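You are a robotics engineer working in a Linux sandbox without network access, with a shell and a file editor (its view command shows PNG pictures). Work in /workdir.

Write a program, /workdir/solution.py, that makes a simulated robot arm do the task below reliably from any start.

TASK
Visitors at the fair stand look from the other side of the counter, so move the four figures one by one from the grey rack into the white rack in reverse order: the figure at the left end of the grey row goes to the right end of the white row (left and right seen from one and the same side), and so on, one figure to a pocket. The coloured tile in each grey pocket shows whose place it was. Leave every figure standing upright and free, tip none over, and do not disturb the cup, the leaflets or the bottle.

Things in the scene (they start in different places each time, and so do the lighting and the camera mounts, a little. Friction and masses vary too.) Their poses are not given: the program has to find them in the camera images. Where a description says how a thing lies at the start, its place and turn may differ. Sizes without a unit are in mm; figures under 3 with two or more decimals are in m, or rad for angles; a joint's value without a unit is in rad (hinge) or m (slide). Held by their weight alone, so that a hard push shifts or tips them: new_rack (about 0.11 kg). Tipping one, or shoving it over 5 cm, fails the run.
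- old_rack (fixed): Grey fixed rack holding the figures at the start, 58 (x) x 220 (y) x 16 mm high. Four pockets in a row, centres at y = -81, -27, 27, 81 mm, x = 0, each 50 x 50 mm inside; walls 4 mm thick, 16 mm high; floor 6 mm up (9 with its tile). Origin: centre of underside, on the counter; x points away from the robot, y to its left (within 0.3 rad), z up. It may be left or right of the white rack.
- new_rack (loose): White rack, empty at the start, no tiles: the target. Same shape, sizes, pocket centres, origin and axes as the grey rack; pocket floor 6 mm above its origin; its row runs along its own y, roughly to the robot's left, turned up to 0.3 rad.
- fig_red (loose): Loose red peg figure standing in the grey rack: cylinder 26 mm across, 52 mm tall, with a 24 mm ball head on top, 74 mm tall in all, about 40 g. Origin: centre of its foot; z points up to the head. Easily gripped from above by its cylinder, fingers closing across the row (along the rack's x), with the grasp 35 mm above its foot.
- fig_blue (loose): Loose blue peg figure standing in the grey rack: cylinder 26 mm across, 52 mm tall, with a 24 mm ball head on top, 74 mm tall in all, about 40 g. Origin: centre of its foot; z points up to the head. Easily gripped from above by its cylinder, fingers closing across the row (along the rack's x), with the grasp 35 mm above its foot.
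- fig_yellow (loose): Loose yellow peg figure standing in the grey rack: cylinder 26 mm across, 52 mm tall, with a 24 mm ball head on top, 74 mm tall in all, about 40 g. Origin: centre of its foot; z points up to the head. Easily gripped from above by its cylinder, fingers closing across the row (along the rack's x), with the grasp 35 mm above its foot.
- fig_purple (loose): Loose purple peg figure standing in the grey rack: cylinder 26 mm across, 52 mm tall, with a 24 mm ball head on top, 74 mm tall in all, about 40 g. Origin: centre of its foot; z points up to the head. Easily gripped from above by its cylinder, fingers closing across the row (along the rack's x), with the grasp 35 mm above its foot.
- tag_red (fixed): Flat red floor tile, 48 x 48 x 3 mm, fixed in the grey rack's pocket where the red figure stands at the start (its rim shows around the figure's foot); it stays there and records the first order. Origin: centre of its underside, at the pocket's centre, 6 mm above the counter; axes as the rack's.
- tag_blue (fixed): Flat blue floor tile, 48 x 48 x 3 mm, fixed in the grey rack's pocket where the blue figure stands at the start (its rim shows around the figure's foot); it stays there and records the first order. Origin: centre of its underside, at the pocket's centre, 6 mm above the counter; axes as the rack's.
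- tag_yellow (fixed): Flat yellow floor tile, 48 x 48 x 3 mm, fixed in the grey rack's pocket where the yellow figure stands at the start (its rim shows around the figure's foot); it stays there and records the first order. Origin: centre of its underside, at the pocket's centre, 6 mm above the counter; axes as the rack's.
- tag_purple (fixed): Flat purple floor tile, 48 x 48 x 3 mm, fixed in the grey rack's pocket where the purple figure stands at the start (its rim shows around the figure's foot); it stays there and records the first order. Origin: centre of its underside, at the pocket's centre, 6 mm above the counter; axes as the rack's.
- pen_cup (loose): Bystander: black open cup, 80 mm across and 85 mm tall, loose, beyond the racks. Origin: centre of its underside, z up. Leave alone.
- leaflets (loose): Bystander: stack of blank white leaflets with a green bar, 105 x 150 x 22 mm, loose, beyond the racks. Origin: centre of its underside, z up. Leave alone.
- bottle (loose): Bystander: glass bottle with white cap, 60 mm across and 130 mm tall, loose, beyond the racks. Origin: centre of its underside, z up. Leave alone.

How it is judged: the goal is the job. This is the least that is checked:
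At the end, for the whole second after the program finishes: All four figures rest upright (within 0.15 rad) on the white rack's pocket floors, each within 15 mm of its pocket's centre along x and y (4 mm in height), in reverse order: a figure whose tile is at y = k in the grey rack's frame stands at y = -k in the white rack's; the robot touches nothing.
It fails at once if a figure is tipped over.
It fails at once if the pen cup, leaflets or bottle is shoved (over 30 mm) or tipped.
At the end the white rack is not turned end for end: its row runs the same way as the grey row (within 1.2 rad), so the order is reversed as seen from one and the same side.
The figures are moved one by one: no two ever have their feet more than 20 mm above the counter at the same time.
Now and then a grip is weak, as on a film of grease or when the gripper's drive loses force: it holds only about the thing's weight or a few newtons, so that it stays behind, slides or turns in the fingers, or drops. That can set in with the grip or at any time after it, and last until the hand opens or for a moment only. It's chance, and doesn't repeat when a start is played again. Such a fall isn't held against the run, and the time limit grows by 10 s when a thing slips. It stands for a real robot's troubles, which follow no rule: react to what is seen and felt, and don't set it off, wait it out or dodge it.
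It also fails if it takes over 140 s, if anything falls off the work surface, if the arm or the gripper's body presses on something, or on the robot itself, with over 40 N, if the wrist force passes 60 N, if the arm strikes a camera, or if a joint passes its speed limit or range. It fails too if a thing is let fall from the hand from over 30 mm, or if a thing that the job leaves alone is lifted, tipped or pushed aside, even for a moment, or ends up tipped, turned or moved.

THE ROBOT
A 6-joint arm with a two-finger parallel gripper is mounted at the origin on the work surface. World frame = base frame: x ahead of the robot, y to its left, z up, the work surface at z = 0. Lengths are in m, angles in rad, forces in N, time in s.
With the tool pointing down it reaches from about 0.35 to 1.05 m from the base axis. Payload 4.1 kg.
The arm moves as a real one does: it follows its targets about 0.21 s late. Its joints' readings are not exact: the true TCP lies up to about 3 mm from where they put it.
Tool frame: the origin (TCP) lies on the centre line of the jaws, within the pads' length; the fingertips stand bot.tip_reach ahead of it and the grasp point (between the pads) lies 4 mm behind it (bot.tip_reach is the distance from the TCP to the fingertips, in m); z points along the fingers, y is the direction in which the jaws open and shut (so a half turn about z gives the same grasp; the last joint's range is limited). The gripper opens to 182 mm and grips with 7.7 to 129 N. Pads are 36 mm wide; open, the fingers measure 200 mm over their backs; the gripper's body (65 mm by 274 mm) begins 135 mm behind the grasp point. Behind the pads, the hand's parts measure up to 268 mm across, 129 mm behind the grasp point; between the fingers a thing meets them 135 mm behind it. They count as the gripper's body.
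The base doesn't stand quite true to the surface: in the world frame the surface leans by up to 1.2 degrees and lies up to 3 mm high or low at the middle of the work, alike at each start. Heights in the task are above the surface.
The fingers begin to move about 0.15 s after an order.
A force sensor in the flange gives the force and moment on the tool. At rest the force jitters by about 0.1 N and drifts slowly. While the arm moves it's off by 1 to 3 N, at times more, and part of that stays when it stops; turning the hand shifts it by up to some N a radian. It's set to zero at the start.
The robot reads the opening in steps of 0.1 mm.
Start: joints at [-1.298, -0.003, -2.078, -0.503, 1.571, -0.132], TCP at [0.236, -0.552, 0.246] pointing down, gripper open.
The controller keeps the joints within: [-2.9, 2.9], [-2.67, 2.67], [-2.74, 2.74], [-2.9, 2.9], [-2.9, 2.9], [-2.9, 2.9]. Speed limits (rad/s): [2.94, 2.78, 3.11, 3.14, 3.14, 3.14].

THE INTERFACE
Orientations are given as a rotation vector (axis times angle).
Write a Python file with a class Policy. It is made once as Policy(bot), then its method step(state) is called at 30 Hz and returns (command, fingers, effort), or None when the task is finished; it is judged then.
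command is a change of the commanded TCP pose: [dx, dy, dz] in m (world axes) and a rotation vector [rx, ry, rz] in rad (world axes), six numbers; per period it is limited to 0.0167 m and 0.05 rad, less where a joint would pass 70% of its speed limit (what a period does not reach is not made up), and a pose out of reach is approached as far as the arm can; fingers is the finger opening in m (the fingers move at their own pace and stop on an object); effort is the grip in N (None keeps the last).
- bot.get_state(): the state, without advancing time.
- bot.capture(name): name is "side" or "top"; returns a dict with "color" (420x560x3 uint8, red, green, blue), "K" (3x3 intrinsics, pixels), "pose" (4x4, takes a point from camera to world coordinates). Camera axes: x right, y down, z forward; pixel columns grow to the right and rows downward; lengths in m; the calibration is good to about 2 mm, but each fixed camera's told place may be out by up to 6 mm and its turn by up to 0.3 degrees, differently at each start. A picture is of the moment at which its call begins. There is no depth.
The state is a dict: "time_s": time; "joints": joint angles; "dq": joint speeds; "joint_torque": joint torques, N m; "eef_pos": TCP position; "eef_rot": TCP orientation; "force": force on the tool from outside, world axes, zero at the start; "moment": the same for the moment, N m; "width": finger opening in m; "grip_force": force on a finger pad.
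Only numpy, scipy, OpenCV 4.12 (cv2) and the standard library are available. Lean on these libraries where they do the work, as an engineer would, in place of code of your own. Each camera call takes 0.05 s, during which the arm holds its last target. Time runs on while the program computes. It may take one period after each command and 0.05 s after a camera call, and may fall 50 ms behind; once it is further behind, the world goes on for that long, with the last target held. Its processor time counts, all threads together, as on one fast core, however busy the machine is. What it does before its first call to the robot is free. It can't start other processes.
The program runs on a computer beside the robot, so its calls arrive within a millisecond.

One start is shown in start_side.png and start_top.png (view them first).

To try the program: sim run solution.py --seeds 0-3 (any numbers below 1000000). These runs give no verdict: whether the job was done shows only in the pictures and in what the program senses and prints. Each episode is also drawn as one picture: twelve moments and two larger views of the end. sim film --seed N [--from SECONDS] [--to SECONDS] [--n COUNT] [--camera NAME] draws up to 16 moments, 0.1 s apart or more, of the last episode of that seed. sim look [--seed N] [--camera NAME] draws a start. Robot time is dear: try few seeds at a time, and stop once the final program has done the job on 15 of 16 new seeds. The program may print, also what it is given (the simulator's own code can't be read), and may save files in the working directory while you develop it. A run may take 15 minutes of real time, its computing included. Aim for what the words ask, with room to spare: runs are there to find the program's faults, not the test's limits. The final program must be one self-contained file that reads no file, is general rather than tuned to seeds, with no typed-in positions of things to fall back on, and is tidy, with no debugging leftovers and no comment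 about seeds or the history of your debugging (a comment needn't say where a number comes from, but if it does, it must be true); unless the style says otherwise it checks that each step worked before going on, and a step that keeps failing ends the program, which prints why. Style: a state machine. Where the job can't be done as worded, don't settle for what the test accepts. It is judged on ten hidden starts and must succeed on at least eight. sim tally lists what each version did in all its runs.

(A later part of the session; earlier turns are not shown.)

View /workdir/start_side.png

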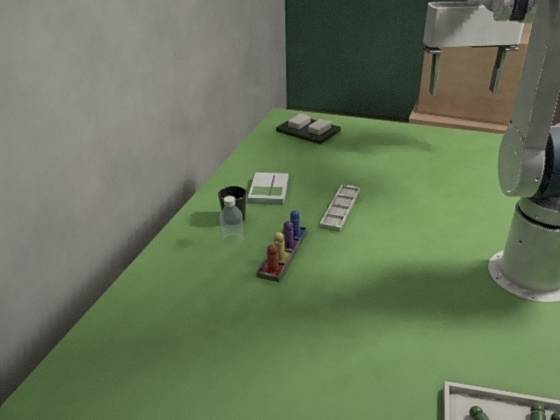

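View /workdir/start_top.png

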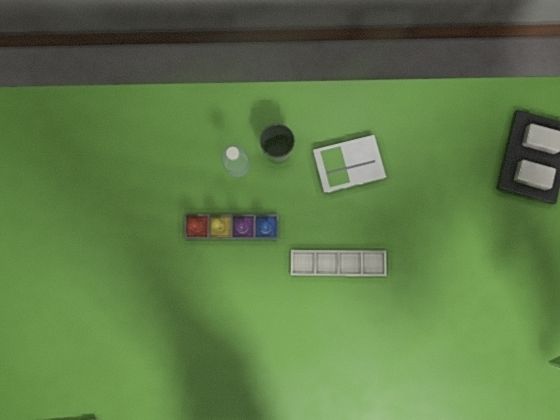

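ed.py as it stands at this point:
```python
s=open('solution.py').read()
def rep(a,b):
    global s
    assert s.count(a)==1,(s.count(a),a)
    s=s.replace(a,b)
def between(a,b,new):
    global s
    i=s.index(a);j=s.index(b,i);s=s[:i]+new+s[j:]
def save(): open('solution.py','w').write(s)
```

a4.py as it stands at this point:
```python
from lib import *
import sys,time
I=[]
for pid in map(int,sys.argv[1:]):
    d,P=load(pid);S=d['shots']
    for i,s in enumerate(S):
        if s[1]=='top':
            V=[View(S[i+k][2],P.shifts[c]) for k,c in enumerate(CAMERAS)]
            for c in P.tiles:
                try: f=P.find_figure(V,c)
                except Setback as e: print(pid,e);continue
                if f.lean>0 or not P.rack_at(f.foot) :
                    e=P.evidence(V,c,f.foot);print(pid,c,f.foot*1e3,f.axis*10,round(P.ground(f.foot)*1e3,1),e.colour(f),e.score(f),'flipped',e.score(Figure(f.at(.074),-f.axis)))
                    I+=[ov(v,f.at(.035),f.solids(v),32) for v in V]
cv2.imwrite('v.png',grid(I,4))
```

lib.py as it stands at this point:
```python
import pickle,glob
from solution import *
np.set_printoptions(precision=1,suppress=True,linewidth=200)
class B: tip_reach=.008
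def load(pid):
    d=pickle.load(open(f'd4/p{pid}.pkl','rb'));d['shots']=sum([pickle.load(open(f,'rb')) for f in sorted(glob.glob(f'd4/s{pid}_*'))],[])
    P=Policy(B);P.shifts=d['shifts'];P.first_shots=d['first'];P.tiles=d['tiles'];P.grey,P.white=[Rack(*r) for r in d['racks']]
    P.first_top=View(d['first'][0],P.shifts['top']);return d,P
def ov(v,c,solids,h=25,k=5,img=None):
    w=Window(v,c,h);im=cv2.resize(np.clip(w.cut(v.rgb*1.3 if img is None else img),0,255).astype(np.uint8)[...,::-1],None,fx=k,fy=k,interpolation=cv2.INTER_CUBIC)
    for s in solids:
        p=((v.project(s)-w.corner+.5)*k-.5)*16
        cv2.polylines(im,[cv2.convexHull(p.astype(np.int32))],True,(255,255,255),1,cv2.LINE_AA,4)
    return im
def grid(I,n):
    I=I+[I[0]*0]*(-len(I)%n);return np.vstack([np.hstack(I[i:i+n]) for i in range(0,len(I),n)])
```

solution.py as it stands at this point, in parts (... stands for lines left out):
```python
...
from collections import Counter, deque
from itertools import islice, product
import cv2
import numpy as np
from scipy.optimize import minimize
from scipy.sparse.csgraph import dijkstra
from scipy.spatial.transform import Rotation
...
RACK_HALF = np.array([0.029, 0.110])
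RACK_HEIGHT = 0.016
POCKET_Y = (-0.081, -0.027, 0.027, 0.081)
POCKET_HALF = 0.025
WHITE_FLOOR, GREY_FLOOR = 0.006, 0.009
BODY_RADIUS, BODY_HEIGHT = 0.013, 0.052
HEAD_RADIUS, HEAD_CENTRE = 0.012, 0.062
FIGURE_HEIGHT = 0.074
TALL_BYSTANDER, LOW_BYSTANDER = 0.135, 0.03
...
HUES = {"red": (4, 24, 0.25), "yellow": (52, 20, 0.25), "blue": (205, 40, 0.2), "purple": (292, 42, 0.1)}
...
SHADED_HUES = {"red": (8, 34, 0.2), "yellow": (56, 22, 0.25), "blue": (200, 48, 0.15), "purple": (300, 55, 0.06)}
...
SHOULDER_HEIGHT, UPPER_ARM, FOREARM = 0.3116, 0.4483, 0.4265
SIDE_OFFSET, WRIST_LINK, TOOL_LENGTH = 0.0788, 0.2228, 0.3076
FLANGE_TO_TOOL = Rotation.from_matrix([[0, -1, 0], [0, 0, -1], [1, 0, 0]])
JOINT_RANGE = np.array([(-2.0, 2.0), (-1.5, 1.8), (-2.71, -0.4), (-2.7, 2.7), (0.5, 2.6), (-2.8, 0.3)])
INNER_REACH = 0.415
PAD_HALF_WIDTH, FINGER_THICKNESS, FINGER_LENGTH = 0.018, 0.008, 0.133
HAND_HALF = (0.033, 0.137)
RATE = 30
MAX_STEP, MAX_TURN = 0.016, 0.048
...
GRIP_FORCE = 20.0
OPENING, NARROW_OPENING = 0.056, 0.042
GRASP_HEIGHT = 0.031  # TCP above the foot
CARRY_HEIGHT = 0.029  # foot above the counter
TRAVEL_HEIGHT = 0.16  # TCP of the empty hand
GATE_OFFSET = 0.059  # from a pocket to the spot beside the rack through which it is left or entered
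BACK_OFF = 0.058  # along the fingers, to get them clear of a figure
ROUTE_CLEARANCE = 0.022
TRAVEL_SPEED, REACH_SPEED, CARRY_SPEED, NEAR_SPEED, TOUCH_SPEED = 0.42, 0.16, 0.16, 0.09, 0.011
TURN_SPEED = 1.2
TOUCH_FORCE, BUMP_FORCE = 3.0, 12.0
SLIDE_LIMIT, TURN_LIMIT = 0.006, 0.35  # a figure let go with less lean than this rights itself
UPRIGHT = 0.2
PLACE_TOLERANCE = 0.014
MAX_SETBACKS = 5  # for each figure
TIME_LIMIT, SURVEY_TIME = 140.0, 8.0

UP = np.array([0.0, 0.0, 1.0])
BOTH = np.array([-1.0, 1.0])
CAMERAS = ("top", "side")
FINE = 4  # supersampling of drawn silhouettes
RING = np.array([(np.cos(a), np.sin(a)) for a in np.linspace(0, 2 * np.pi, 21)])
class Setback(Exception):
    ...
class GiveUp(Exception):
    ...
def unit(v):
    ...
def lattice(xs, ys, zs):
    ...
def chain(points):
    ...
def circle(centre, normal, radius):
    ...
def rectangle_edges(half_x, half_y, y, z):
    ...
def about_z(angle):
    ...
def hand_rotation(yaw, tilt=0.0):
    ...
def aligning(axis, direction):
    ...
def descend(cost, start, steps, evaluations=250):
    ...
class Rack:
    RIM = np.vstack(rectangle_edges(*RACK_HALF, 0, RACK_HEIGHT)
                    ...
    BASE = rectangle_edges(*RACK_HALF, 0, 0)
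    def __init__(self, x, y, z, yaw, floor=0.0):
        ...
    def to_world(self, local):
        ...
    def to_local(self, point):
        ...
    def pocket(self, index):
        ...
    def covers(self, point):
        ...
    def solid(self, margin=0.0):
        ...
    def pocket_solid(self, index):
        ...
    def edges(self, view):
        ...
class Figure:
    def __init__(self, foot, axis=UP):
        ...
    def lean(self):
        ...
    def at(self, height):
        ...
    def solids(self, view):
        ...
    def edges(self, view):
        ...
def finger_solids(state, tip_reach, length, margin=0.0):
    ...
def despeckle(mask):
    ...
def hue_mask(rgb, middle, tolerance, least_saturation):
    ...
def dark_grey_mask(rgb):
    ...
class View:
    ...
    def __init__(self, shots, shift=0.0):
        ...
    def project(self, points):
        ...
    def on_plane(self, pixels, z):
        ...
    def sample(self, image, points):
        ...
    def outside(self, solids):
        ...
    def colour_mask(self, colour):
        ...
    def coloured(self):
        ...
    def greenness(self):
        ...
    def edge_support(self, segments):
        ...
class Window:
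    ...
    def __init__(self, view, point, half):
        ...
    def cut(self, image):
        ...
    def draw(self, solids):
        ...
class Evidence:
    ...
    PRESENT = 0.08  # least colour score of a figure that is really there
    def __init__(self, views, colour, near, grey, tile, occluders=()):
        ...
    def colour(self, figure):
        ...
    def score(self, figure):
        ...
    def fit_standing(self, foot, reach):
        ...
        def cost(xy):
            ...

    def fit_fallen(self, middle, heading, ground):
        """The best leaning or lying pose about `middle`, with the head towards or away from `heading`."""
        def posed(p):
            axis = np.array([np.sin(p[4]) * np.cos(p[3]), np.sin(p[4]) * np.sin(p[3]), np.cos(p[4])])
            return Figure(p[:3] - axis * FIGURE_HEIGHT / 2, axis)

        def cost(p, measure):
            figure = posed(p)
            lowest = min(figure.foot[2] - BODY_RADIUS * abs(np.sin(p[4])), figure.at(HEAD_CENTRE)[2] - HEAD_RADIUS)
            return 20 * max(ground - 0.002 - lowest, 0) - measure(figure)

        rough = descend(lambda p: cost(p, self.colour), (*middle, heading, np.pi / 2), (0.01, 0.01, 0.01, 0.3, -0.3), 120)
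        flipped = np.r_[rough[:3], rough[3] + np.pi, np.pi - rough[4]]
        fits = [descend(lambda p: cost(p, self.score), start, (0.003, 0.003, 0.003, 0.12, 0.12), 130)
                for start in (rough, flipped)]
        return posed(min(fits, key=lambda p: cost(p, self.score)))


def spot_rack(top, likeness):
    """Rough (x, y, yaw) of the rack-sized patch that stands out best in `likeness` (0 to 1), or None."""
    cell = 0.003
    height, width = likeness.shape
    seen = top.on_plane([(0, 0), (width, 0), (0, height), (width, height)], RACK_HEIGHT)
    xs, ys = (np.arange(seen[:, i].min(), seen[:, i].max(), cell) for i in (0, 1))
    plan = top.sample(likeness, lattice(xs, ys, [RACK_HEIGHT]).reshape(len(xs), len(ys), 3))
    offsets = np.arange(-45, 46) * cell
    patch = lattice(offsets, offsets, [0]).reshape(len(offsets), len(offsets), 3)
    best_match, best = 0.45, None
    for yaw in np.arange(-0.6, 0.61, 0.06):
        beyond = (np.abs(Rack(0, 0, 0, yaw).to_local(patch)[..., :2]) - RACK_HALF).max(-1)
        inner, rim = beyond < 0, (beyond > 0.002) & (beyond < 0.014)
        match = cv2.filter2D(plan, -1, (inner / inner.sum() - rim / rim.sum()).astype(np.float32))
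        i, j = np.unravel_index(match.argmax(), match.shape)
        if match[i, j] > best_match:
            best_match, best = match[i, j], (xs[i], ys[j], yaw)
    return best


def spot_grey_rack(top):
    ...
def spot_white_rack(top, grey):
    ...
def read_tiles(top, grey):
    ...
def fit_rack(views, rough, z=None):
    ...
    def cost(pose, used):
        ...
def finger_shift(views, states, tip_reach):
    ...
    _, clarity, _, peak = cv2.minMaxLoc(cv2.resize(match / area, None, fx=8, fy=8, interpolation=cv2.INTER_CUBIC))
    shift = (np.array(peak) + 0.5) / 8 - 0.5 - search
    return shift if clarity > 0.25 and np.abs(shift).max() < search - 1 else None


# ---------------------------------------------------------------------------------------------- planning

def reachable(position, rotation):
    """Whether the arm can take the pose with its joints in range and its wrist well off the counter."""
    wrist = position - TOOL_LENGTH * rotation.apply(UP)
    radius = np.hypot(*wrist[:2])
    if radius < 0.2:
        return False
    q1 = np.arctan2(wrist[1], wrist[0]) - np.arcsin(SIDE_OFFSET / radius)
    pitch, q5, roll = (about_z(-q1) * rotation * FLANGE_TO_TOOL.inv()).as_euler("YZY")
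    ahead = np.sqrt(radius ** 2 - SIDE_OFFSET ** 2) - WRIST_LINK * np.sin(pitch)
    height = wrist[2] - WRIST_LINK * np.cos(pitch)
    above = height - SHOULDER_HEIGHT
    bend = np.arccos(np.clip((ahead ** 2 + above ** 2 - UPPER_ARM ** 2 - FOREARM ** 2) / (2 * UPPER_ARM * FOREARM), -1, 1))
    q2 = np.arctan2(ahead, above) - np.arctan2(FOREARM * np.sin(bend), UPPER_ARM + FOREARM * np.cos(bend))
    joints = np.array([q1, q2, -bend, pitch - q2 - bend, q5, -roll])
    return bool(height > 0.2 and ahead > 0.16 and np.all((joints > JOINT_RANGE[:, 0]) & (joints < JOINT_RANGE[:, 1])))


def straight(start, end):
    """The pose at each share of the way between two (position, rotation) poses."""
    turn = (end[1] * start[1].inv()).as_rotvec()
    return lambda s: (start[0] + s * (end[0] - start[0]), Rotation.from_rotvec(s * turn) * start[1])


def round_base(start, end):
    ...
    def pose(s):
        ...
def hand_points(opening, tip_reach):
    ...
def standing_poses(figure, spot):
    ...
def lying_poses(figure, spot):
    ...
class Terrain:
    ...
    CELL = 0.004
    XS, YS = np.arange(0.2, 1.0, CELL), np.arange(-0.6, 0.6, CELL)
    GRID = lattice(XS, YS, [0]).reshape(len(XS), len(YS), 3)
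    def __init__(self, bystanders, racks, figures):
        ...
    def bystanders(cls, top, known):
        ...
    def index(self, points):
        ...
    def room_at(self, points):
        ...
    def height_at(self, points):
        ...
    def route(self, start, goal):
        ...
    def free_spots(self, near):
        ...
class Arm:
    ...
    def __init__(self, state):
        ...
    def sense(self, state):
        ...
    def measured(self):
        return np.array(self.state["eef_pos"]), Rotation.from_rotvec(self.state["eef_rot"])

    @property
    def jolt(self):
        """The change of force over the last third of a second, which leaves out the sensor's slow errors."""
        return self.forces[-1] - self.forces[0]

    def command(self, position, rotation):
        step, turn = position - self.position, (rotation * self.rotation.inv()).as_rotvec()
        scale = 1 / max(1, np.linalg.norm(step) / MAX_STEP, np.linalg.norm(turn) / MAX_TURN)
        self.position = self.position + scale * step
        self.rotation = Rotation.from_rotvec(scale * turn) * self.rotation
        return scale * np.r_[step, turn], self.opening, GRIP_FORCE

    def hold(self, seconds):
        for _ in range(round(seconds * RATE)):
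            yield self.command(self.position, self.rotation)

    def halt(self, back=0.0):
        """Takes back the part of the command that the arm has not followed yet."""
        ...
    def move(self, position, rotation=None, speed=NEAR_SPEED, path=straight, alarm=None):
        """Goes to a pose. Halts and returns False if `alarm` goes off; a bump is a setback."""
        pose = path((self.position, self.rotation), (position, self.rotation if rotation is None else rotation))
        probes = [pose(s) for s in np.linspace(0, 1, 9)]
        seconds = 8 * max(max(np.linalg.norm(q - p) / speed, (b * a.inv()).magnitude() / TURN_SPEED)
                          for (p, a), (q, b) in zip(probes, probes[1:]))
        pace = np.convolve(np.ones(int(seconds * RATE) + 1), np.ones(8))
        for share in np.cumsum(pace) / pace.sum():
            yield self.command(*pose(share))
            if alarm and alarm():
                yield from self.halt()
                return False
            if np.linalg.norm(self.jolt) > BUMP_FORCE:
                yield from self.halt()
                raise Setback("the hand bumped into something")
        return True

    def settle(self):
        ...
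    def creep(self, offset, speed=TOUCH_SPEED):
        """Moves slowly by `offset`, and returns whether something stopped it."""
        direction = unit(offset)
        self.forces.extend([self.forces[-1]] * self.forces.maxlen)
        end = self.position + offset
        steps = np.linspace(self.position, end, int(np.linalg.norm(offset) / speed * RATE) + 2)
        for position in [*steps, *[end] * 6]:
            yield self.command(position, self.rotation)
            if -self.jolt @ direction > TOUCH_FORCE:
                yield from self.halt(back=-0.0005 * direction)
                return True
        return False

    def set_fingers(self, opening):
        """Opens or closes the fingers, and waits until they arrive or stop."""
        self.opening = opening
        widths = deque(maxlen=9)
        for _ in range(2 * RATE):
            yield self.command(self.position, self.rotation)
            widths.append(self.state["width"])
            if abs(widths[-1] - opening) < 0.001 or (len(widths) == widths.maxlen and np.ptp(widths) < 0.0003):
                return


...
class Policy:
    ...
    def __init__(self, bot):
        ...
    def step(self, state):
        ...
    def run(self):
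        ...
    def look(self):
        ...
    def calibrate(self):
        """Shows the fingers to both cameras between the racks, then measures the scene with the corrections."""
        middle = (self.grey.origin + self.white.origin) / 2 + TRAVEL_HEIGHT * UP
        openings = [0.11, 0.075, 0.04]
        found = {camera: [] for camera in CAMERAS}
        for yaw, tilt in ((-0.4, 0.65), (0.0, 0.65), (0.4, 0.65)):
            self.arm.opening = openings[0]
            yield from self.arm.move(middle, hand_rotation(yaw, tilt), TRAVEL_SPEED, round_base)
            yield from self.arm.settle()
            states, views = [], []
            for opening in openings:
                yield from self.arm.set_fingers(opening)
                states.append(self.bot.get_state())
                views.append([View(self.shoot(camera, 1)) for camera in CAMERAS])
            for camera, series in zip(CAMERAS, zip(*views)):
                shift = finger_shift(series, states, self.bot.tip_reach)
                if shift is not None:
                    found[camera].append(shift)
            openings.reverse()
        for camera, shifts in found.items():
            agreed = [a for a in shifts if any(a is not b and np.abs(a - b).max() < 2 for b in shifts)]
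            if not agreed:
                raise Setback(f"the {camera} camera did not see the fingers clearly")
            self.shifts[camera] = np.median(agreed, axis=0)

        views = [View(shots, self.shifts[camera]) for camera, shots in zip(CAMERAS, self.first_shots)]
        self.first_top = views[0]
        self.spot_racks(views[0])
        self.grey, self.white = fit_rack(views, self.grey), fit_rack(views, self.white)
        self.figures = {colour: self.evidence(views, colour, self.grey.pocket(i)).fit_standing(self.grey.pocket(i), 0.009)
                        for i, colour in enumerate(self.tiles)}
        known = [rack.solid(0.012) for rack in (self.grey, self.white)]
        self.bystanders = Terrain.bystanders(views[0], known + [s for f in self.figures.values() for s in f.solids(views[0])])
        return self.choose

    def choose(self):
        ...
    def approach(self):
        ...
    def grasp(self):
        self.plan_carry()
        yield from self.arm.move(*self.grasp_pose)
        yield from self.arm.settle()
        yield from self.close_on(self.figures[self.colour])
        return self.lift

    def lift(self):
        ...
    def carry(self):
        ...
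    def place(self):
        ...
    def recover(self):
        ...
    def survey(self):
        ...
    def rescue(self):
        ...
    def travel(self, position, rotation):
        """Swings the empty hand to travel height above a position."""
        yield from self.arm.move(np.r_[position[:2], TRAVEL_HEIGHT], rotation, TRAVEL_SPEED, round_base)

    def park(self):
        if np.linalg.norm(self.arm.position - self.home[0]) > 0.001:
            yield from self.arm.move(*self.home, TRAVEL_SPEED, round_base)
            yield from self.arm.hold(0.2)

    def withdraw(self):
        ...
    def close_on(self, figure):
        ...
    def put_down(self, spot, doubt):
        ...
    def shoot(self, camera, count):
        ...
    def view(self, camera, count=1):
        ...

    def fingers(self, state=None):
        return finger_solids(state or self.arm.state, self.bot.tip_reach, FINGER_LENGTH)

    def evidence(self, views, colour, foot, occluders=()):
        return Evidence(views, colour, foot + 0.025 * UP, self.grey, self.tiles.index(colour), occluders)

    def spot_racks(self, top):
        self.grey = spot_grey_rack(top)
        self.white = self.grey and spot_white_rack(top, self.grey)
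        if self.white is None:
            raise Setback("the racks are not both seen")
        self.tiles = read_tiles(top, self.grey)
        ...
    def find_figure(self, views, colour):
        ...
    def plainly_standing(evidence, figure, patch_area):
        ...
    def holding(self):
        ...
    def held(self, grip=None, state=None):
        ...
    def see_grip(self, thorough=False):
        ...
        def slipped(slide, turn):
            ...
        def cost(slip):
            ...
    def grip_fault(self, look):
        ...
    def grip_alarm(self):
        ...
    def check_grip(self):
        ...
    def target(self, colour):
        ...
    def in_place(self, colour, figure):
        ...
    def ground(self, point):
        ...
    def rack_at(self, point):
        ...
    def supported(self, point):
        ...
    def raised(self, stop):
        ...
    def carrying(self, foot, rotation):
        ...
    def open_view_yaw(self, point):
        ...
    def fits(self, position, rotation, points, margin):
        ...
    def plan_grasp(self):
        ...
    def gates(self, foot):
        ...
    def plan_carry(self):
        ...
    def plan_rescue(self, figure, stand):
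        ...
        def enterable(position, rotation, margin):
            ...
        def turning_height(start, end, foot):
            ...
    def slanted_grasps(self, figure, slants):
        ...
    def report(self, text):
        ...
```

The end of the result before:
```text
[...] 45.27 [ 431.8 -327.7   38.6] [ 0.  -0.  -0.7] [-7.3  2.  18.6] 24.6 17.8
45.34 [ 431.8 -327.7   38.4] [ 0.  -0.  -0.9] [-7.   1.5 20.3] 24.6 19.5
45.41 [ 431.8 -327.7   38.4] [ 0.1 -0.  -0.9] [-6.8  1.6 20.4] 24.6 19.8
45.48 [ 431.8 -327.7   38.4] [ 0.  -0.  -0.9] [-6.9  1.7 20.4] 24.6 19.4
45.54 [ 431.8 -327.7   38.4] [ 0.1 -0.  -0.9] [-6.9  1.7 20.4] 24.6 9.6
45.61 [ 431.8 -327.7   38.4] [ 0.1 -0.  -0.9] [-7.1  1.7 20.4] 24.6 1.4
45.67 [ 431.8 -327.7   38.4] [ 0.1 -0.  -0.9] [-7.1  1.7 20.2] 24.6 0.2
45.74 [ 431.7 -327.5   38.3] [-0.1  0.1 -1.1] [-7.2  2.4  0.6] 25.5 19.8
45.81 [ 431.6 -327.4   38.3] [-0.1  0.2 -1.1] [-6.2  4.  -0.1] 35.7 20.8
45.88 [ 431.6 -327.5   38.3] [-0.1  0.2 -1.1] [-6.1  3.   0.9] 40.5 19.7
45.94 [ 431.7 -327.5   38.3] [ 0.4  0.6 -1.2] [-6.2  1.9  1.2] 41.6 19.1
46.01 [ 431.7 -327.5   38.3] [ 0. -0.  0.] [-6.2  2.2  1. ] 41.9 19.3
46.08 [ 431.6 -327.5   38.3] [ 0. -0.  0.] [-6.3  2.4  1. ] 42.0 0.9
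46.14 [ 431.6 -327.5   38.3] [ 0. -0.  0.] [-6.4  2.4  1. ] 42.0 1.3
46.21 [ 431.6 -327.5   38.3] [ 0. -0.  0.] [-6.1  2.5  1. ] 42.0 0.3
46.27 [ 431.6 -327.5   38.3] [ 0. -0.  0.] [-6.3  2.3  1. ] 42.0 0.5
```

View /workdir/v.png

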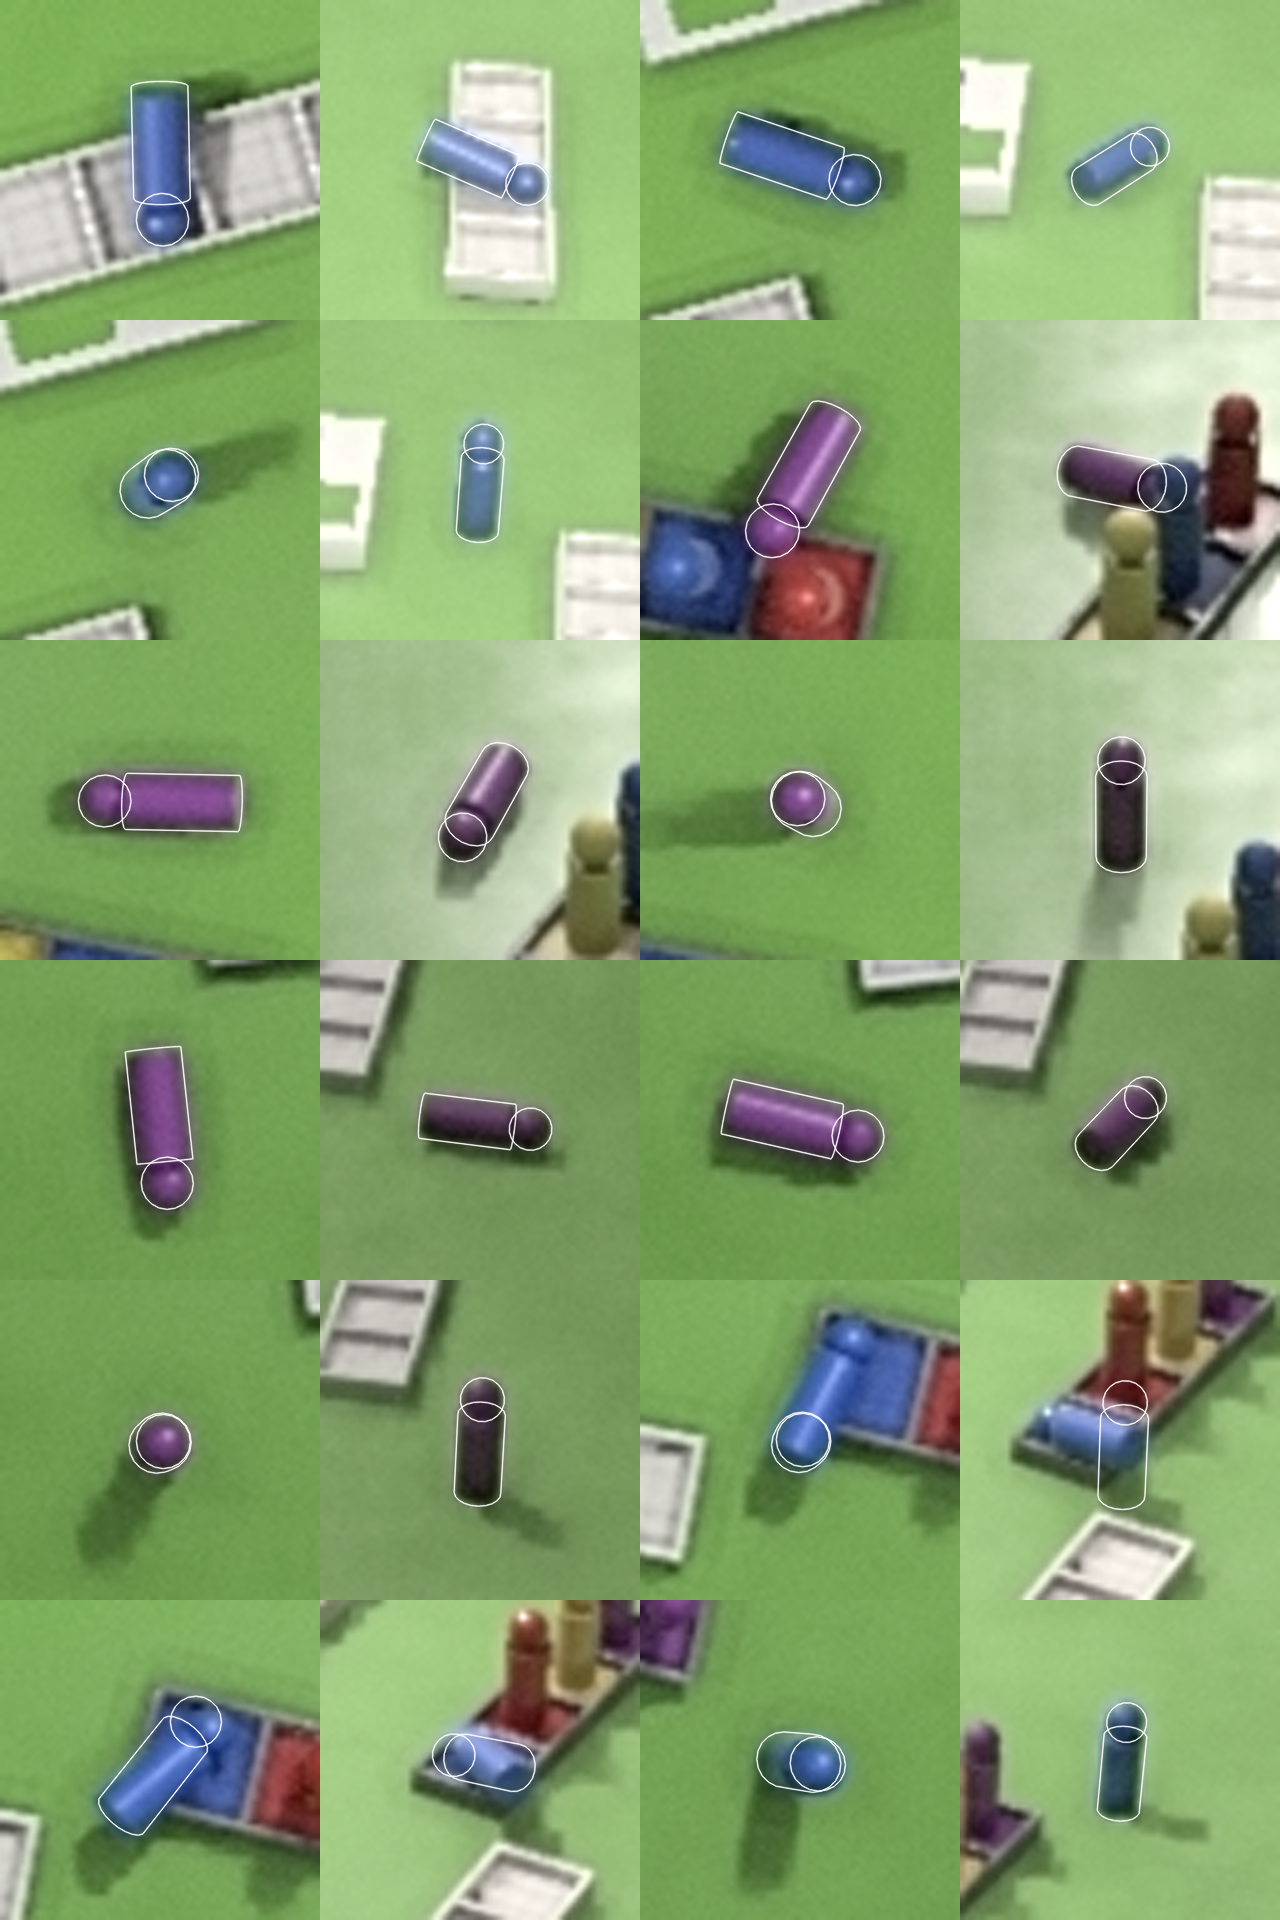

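```bash
cd /workdir; python3 - <<'E'
from ed import *
between('        rough = descend(lambda p: cost(p, self.colour)','def spot_rack','''        def start(turn, shift, rise, lean):
            angle = heading + turn
            return np.r_[middle[:2] + shift * np.array([np.cos(angle), np.sin(angle)]), ground + rise, angle, lean]

        def refine(p, scale):
            return descend(cost, p, scale * np.array([0.003, 0.003, 0.003, 0.12, 0.12]), 100)

        rests = ((BODY_RADIUS, np.pi / 2), (0.026, 1.25), (0.026, 1.85))
        starts = [start(turn, shift, *rest) for turn in np.arange(12) * np.pi / 6
                  for shift in (-0.018, 0, 0.018) for rest in rests]
        best = min((refine(p, 2) for p in sorted(starts, key=cost)[:3]), key=cost)
        flipped = np.r_[best[:3], best[3] + np.pi, np.pi - best[4]]
        return posed(min(refine(best, 1), refine(flipped, 1), key=cost))


''')
rep("def cost(p, measure):","def cost(p):")
rep("- measure(figure)","- self.score(figure)")
rep('''The best leaning or lying pose about `middle`, with the head towards or away from `heading`.''','''The best leaning or lying pose for a patch of colour with the given middle and direction.''')
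rep('''            if abs(widths[-1] - opening) < 0.001 or (len(widths) == widths.maxlen and np.ptp(widths) < 0.0003):
                return
''','''            if abs(widths[-1] - opening) < 0.001 or (len(widths) == widths.maxlen and np.ptp(widths) < 0.0003):
                break
        self.tare()
''')
rep("        self.forces.extend([self.forces[-1]] * self.forces.maxlen)\n","        self.tare()\n")
rep('''    def command(self''','''    def tare(self):
        self.forces.extend([self.forces[-1]] * self.forces.maxlen)

    def command(self''')
rep("back=-0.0005","back=-0.0012")
save()
E
time python3 a4.py 1327 1329 1333 1332 14393; python3 - <<'E'
from lib import *
d,P=load(1329)
for st,p,c,g,j in d['log'][::6]:
    if 26<st['time_s']<36: print(round(st['time_s'],2),st['eef_pos']*1e3,(st['eef_pos']-p)*1e3,st['force'],round(st['width']*1e3,1),round(st['grip_force'],1))
st,c,r,col,g=[s for s in d['shots'] if 33<s[0]['time_s']<34][0];v=View(r,P.shifts[c]);f=P.held(Figure(*g),st)
cv2.imwrite('v2.png',np.hstack([ov(v,f.at(.03),[],40,6),ov(v,f.at(.03),f.solids(v)+P.fingers(st),40,6)]))
E
```

View /workdir/v2.png

```text
1327 blue [ 534.8 -113.7   36.3] [-9.7 -0.  -2.4] -1.0 0.8361428283283201 1.0030491962518773 flipped 0.9223771163450517
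1327 blue [ 612.5 -204.7   11.7] [-3.4 -9.4 -0. ] -1.3 0.7515603425041009 0.9292236257242478 flipped 0.8292632414245154
1327 blue [ 602.5 -242.5   -1.3] [ 0.  0. 10.] -1.3 0.5485526077478162 0.8765986280270929 flipped 0.8114026240404155
1329 purple [537.4 124.6  15. ] [-8.7  3.5  3.5] 2.5 0.7142906501564998 0.8829993213631164 flipped 0.7741974854117892
1329 purple [559.8 121.4  15.4] [ 0.1 10.   0. ] 2.4 0.7356918737039602 0.9536304225716351 flipped 0.8559218186105769
1329 purple [560.5 116.2   2.4] [ 0.  0. 10.] 2.4 0.4741526691064806 0.8606514618089206 flipped 0.7471181248247517
1333 purple [ 543.7 -124.4   12.6] [-9.9 -1.4 -0. ] -0.4 0.6654603187148597 0.8579772609360763 flipped 0.7837916631317001
1333 purple [528.3 -87.5  13.1] [-2.  -9.8 -0. ] 0.1 0.5877539435532314 0.8206390839831499 flipped 0.7087328166175556
1333 purple [521.8 -81.    0.2] [ 0.  0. 10.] 0.2 0.3607791347684025 0.7740333089869329 flipped 0.723072210972945
1332 blue [516.3 -51.7  37.5] [ 9.2 -3.5 -1.7] 1.5 0.17295289076853543 0.6009714879261219 flipped 0.501279633769727
1332 blue [524.7 -48.2  43.9] [ 7.8 -4.6 -4.3] 1.5 0.1194047959964482 0.5872714295353465 flipped 0.4929135676117714
1332 blue [524.6 -48.1  43.9] [ 7.8 -4.6 -4.3] 1.5 0.12162285817512863 0.5907566696145525 flipped 0.4969112407425799
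1332 blue [ 448.2 -311.3    0. ] [ 0.  0. 10.] 0.0 0.5262628981266441 0.8646988906337196 flipped 0.7921169506647763
14393 yellow [500.7  24.9  14.9] [ 2.3  9.7 -0. ] 1.9 0.7962449215958116 0.9276456802987368 flipped 0.7925608241469195
14393 yellow [522.3  46.9   2.2] [ 0.  0. 10.] 2.2 0.5722967609069082 0.8161692652753296 flipped 0.7582035010463891
26.15 [523.1 140.1 158. ] [24.4 -1.9 15.9] [2.2 1.1 2. ] 42.0 0.0
26.35 [520.1 145.5 142.1] [21.3  3.5 30.7] [-0.3  1.8  1.1] 42.0 0.0
26.55 [519.6 146.2 113.6] [20.9  4.2 26.6] [1.1 0.7 0.3] 42.0 0.0
26.75 [517.9 145.9  87.5] [18.6  4.1  6.4] [ 1.1  1.2 -0.9] 42.0 0.0
26.95 [518.4 146.1  78.4] [15.4  6.1 10.4] [1.2 1.2 1. ] 42.0 0.0
27.15 [518.2 146.5  65.5] [10.6  8.6 14. ] [1.6 1.3 1.3] 42.0 0.0
27.35 [516.4 146.5  46.5] [ 5.6 10.2  6.3] [1.1 1.9 0.2] 42.0 0.5
27.55 [522.1 146.6  36.1] [11.  10.3 -3.1] [ 0.9  1.5 -0.2] 42.0 0.0
27.75 [526.6 143.7  35.1] [15.5  7.4 -4.1] [0.6 1.2 0.2] 42.0 0.0
27.95 [527.9 142.5  35.3] [16.8  6.3 -3.9] [0.7 1.5 0.1] 42.0 0.0
28.15 [528.1 142.3  35. ] [17.   6.  -4.2] [1.  1.5 0.3] 42.0 0.0
28.35 [528.1 142.3  34.8] [17.   6.  -4.4] [0.9 1.3 0.4] 42.0 0.0
28.55 [528.1 142.3  34.8] [ 3.   1.1 -0.8] [0.8 1.3 0.6] 42.0 0.0
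28.75 [528.5 142.3  35.6] [14.3  5.  -2.8] [1.9 1.5 0.3] 42.0 0.0
28.95 [517.6 138.9  37. ] [ 6.5  2.7 -2.2] [0.7 1.1 0.2] 42.0 0.0
29.15 [512.4 137.3  38.9] [ 1.3  1.1 -0.3] [1.2 1.3 0.6] 42.0 0.0
29.35 [512.  137.2  39.4] [0.  1.4 3.4] [1.2 1.3 0.2] 42.0 0.0
29.55 [512.5 137.3  38.9] [-0.4  1.9  6. ] [0.7 1.5 0.3] 42.0 0.0
29.75 [511.  135.1  33.3] [-2.8  0.   3.5] [1.7 0.8 0.5] 42.0 0.2
29.95 [509.8 134.2  28.5] [-4.5 -0.6  0.7] [0.9 1.  0.3] 42.0 0.1
30.15 [512.9 134.5  27.4] [-1.4 -0.3 -0.3] [ 1.   1.3 -0. ] 42.0 0.0
30.35 [513.9 134.7  27.7] [-0.4 -0.1 -0. ] [ 0.9  1.5 -0.3] 39.3 0.2
30.55 [514.3 134.8  27.9] [0.  0.  0.1] [0.3 1.3 2.3] 24.1 19.6
30.75 [514.4 134.8  27.9] [0.1 0.  0.1] [-0.3  1.4  3.9] 24.1 19.7
30.95 [514.4 134.8  27.8] [ 0.1  0.  -9.7] [-0.3  1.6  4.2] 24.1 19.8
31.15 [515.1 134.9  35.1] [  0.8   0.2 -30. ] [ 0.7  1.5 -1.4] 24.1 19.3
31.35 [520. 136.  62.] [  5.6   1.3 -13. ] [1.1 1.  1.8] 24.1 19.3
31.55 [519.9 133.8  75. ] [ 2.1  0.5 -0. ] [0.3 0.8 0.2] 24.1 19.3
31.75 [513.  131.7  69.9] [-10.8   0.8  -5.1] [ 0.9  1.3 -0.6] 24.1 19.3
31.95 [519.2 129.6  70.7] [-10.6   1.1  -4.3] [ 0.5  0.7 -0.6] 24.1 19.3
32.15 [524.9 127.3  70.7] [-10.8   1.2  -4.3] [2.  0.9 0.2] 24.1 19.3
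32.35 [531.4 125.1  72.3] [-10.3   1.5  -2.7] [ 0.9  0.4 -0.6] 24.1 19.3
32.55 [538.3 122.9  74.3] [-9.4  1.7 -0.7] [ 1.4  0.7 -0.3] 24.1 19.3
32.75 [544.2 120.8  74.2] [-9.4  2.1 -0.8] [ 0.2  1.6 -1.3] 24.1 19.3
32.95 [552.8 117.8  74.7] [-5.5  0.9 -0.3] [ 0.4  0.7 -0.4] 24.1 19.4
33.15 [558.7 114.3  74.1] [-0.3 -2.2 -0.9] [ 1.3  0.1 -0.6] 24.1 19.4
33.35 [559.8 114.9  74.8] [ 0.7 -1.6 -0.2] [ 1.1  0.6 -0.9] 24.1 19.4
33.55 [559.5 116.2  75.4] [ 0.4 -0.4  0.7] [ 1.1  0.1 -0.7] 24.1 19.4
33.8 [559.4 116.4  74.6] [ 0.4 -0.1  9. ] [ 2.  -0.2  0. ] 24.1 19.4
34.0 [558.8 116.6  66.7] [-0.2  0.1 10.2] [1.5 0.2 0.1] 24.1 19.4
34.2 [557.7 117.9  58.1] [ 0.3  0.4 -0.7] [1.3 0.7 7.6] 24.0 19.9
34.4 [557.9 118.3  57.9] [ 0.5  0.9 -0.9] [1.4 0.2 9.1] 24.0 20.0
34.6 [557.9 118.3  57.9] [ 0.5  0.9 -0.9] [1.5 0.3 9.2] 24.0 20.0
34.8 [557.7 118.3  57.9] [ 0.3  0.8 -0.9] [ 1.8 -0.5  0.4] 40.4 0.0
35.0 [557.6 118.2  59.3] [ 2.3  8.3 -5.6] [1.1 1.1 0.3] 42.0 0.0
35.2 [554.8 110.8  63.9] [  5.5  23.3 -19.3] [ 1.4  0.7 -1. ] 42.0 0.0
35.4 [548.5  93.1  78.7] [  2.8  19.2 -15.5] [1.2 0.  0.1] 42.0 0.0
35.6 [543.1  79.9  90.7] [ -2.4   6.5 -17.6] [1.9 0.  0.1] 42.0 0.0
35.8 [540.4  77.  104. ] [ -5.2   3.6 -42.4] [ 1.4 -0.4 -1.3] 42.0 0.0

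real	0m6.941s
user	0m7.359s
sys	0m0.122s
```

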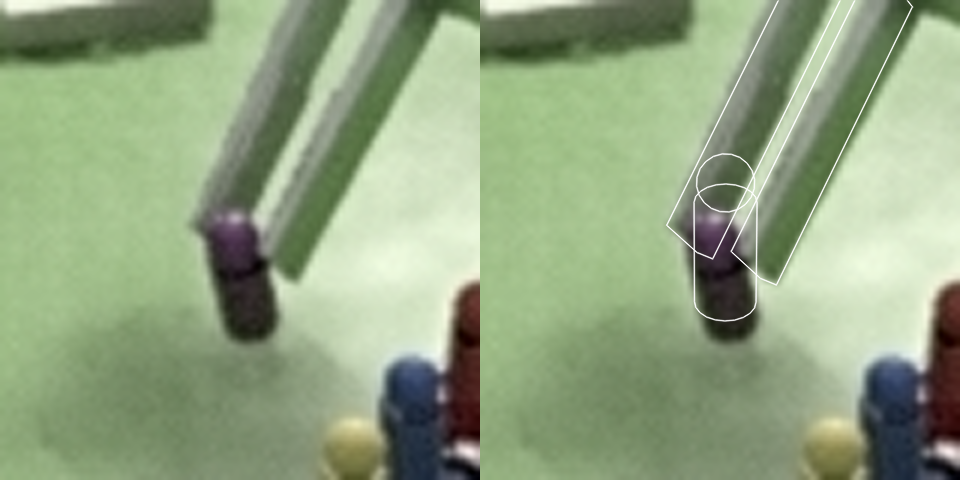

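```bash
cd /workdir; python3 - <<'E'
from ed import *
between('def reachable(','def straight(','''def solve_arm(position, rotation):
    """The joint angles for a TCP pose, and where the fourth joint then is (ahead of the base, above the counter)."""
    wrist = position - TOOL_LENGTH * rotation.apply(UP)
    radius = max(np.hypot(*wrist[:2]), SIDE_OFFSET)
    q1 = np.arctan2(wrist[1], wrist[0]) - np.arcsin(SIDE_OFFSET / radius)
    pitch, q5, roll = (about_z(-q1) * rotation * FLANGE_TO_TOOL.inv()).as_euler("YZY")
    ahead = np.sqrt(radius ** 2 - SIDE_OFFSET ** 2) - WRIST_LINK * np.sin(pitch)
    height = wrist[2] - WRIST_LINK * np.cos(pitch)
    above = height - SHOULDER_HEIGHT
    bend = np.arccos(np.clip((ahead ** 2 + above ** 2 - UPPER_ARM ** 2 - FOREARM ** 2) / (2 * UPPER_ARM * FOREARM), -1, 1))
    q2 = np.arctan2(ahead, above) - np.arctan2(FOREARM * np.sin(bend), UPPER_ARM + FOREARM * np.cos(bend))
    return np.array([q1, q2, -bend, pitch - q2 - bend, q5, -roll]), ahead, height


def reachable(position, rotation):
    """Whether the arm can take the pose with its joints in range and its wrist well clear of counter and base."""
    joints, ahead, height = solve_arm(position, rotation)
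    return bool(height > 0.2 and ahead > 0.16 and np.all((joints > JOINT_RANGE[:, 0]) & (joints < JOINT_RANGE[:, 1])))


def schedule(pose, speed):
    """The share of a path to command in each period, keeping to the speeds allowed for the hand and the joints."""
    shares = np.linspace(0, 1, 21)
    positions, rotations = zip(*map(pose, shares))
    joints = np.unwrap([solve_arm(p, r)[0] for p, r in zip(positions, rotations)], axis=0)
    seconds = np.max([np.linalg.norm(np.diff(positions, axis=0), axis=1) / speed,
                      [(b * a.inv()).magnitude() / TURN_SPEED for a, b in zip(rotations, rotations[1:])],
                      np.abs(np.diff(joints, axis=0)).max(1) / JOINT_SPEED], axis=0)
    clock = np.r_[0, np.cumsum(seconds + 1e-6)]
    steps = np.diff(np.interp(np.linspace(0, clock[-1], int(clock[-1] * RATE) + 2), clock, shares))
    return np.cumsum(np.convolve(steps, np.ones(RAMP) / RAMP))


''')
between('        probes = [pose(s)','            yield self.command(*pose(share))','        for share in schedule(pose, speed):\n')
rep("TURN_SPEED = 1.2\n","TURN_SPEED, JOINT_SPEED = 1.2, 1.5\nRAMP = 8  # periods over which a move speeds up and slows down\n")
rep('''rotation, TRAVEL_SPEED, round_base)

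''','''rotation, TRAVEL_SPEED, round_base)
        yield from self.arm.settle()

''')
rep('''            yield from self.arm.hold(0.2)
''','''            yield from self.arm.settle()
''')
between('    def hold(self','    def halt(','')
save()
E
cat > t7.py <<'E'
from lib import *
import time
d,P=load(1329);st=d['log'][0][0];home=(st['eef_pos'],Rotation.from_rotvec(st['eef_rot']))
print(max(np.abs(solve_arm(s['eef_pos'],Rotation.from_rotvec(s['eef_rot']))[0]-s['joints']).max() for s,*_ in d['log'][::20]))
# do transfers stay inside the true joint limits?
lim=np.array([2.9,2.67,2.74,2.9,2.9,2.9]);rng=np.random.default_rng(0);worst=[]
def rp(tilt):
    while 1:
        p=np.r_[rng.uniform(.38,.68),rng.uniform(-.4,.4),.16];r=hand_rotation(rng.uniform(-3.14,3.14),rng.uniform(-.9,.9)) if tilt else hand_rotation(rng.uniform(-.4,.4))
        if reachable(p,r) and (tilt or reachable(p-.12*UP,r)): return p,r
for name,mk in (('plain',lambda:(rp(0),rp(0))),('home',lambda:(home,rp(0))),('home-tilt',lambda:(home,rp(1))),('tilt',lambda:(rp(0),rp(1)))):
    bad=0;T=[]
    for _ in range(200):
        pose=round_base(*mk());t=time.time();S=schedule(pose,.42);dt=time.time()-t
        q=np.unwrap([solve_arm(*pose(s))[0] for s in S[::3]],axis=0);bad+=(np.abs(q)>lim).any();T.append(len(S)/30)
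    print(name,bad,max(T),dt)
E
python3 t7.py; cat solution.py dev_tail.py > dev.py; sim run dev.py --seeds 100-107 | grep -v -e drawn -e printed
```

```text
0.0008488557611094905
plain 0 2.1666666666666665 0.0014624595642089844
home 0 3.033333333333333 0.0014193058013916016
home-tilt 0 3.933333333333333 0.0018341541290283203
tilt 0 2.7 0.0016491413116455078
seed 100: ran (73.95 s, 1.6 s of it while the program computed)
  peaks (forces smoothed over 0.04 s; joint_speed as a share of its limit): {'wrist_N': 18.82, 'joint_speed': 0.33}
    [ 71.8 s] yellow: done: all four figures stand in the white rack in reverse order
    pid 14533 minw 25.5 ming 2.6 slide {0.0: 63, 2.5: 29, 5.0: 11, 7.5: 1} mincol 0.45 unseen 0 miss [None, 0.8, 1.7, 5.8]
    final [('yellow', [0.4, 5.0], 0.0), ('red', [0.2, 3.3], 0.0), ('blue', [-0.3, 3.7], 0.0), ('purple', [-0.3, 1.5], 0.0)]
seed 101: ran (73.28 s, 1.56 s of it while the program computed)
  peaks (forces smoothed over 0.04 s; joint_speed as a share of its limit): {'wrist_N': 14.95, 'joint_speed': 0.46}
    [ 71.2 s] purple: done: all four figures stand in the white rack in reverse order
    pid 14538 minw 25.5 ming 20.0 slide {0.0: 80, 2.5: 18} mincol 0.48 unseen 0 miss [-1.9, -1.0, -0.1, 0.9]
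    final [('purple', [0.4, 4.5], 0.0), ('blue', [0.5, 4.6], 0.0), ('yellow', [1.3, 2.0], 0.0), ('red', [-0.7, 5.9], 0.0)]
seed 102: ran (105.3 s, 2.97 s of it while the program computed)
  peaks (forces smoothed over 0.04 s; joint_speed as a share of its limit): {'wrist_N': 21.74, 'joint_speed': 0.34}
    [ 27.5 s] purple: carry: the figure has moved in the fingers
    [ 27.5 s] purple: thorough (7.5, 0.01)
    [ 31.0 s] purple: recover: the figure is not seen standing where it was put
    [ 73.7 s] red: lift: the grip has lost its force
    [ 73.7 s] red: thorough None
    [ 77.0 s] red: recover: the figure is not seen standing where it was put
    [102.8 s] red: done: all four figures stand in the white rack in reverse order
    pid 14534 minw 25.5 ming 8.8 slide {0.0: 4, 2.5: 26, 5.0: 28, 7.5: 3} mincol 0.10 unseen 46 miss [-1.1, None, -0.2, 0.5, None, 1.3]
    final [('red', [0.2, 0.2], 0.0), ('blue', [1.1, 5.1], 0.0), ('purple', [0.4, 7.8], 0.0), ('yellow', [0.1, 7.3], 0.0)]
seed 103: ran (68.5 s, 1.63 s of it while the program computed)
  peaks (forces smoothed over 0.04 s; joint_speed as a share of its limit): {'wrist_N': 22.45, 'joint_speed': 0.45}
    [ 66.3 s] red: done: all four figures stand in the white rack in reverse order
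    pid 14536 minw 25.5 ming 20.0 slide {0.0: 84, 2.5: 1} mincol 0.20 unseen 0 miss [1.2, 2.0, 2.9, 3.8]
    final [('red', [0.1, -3.3], 0.0), ('purple', [0.1, -2.8], 0.0), ('blue', [-0.5, -7.9], 0.0), ('yellow', [0.3, -6.0], 0.0)]
seed 104: ran (77.3 s, 1.6 s of it while the program computed)
  peaks (forces smoothed over 0.04 s; joint_speed as a share of its limit): {'wrist_N': 21.11, 'joint_speed': 0.37}
    [ 55.8 s] blue: lift: the grip has lost its force
    [ 55.8 s] blue: thorough (2.5, 0.0)
    [ 75.1 s] blue: done: all four figures stand in the white rack in reverse order
    pid 4201 minw 25.5 ming 7.5 slide {0.0: 70, 2.5: 28} mincol 0.09 unseen 0 miss [0.2, 1.0, 1.9, None, 2.8]
    final [('blue', [1.5, 1.6], 0.0), ('red', [0.3, 4.3], 0.0), ('yellow', [1.0, -3.2], 0.0), ('purple', [0.5, 0.4], 0.0)]
seed 105: ran (69.66 s, 1.54 s of it while the program computed)
  peaks (forces smoothed over 0.04 s; joint_speed as a share of its limit): {'wrist_N': 20.98, 'joint_speed': 0.31}
    [ 67.5 s] purple: done: all four figures stand in the white rack in reverse order
    pid 5462 minw 25.5 ming 20.0 slide {5.0: 13, 2.5: 44, 7.5: 1, 0.0: 32} mincol 0.28 unseen 0 miss [-0.3, 0.6, 1.4, 2.3]
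    final [('purple', [1.1, -3.0], 0.0), ('red', [0.6, 5.4], 0.0), ('yellow', [0.2, 5.9], 0.0), ('blue', [-0.2, 7.2], 0.0)]
seed 106: ran (72.21 s, 1.51 s of it while the program computed)
  peaks (forces smoothed over 0.04 s; joint_speed as a share of its limit): {'wrist_N': 14.56, 'joint_speed': 0.45}
    [ 14.6 s] yellow: lift: the grip has lost its force
    [ 14.6 s] yellow: thorough (17.5, 0.0)
    [ 70.1 s] blue: done: all four figures stand in the white rack in reverse order
    pid 15620 minw 25.5 ming 1.2 slide {17.5: 1, 0.0: 82, 2.5: 3} mincol 0.33 unseen 0 miss [None, 1.2, 2.1, 3.0, 3.9]
    final [('blue', [0.1, -4.4], 0.0), ('red', [-0.3, -4.4], 0.0), ('purple', [-0.2, -1.4], 0.0), ('yellow', [0.2, -1.1], 0.0)]
seed 107: ran (73.55 s, 1.47 s of it while the program computed)
  peaks (forces smoothed over 0.04 s; joint_speed as a share of its limit): {'wrist_N': 37.17, 'joint_speed': 0.36}
    [ 25.6 s] blue: lift: the hand bumped into something
    [ 25.6 s] blue: thorough (0.0, 0.01)
    [ 71.5 s] yellow: done: all four figures stand in the white rack in reverse order
    pid 21835 minw 25.5 ming 20.0 slide {2.5: 30, 0.0: 46, 5.0: 15} mincol 0.30 unseen 0 miss [0.3, 0.0, 1.3, 1.9, 2.8]
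    final [('yellow', [-1.1, 2.8], 0.0), ('purple', [-0.8, -1.5], 0.0), ('blue', [-1.8, 9.5], 0.0), ('red', [-1.4, 7.5], 0.0)]
8 run
```

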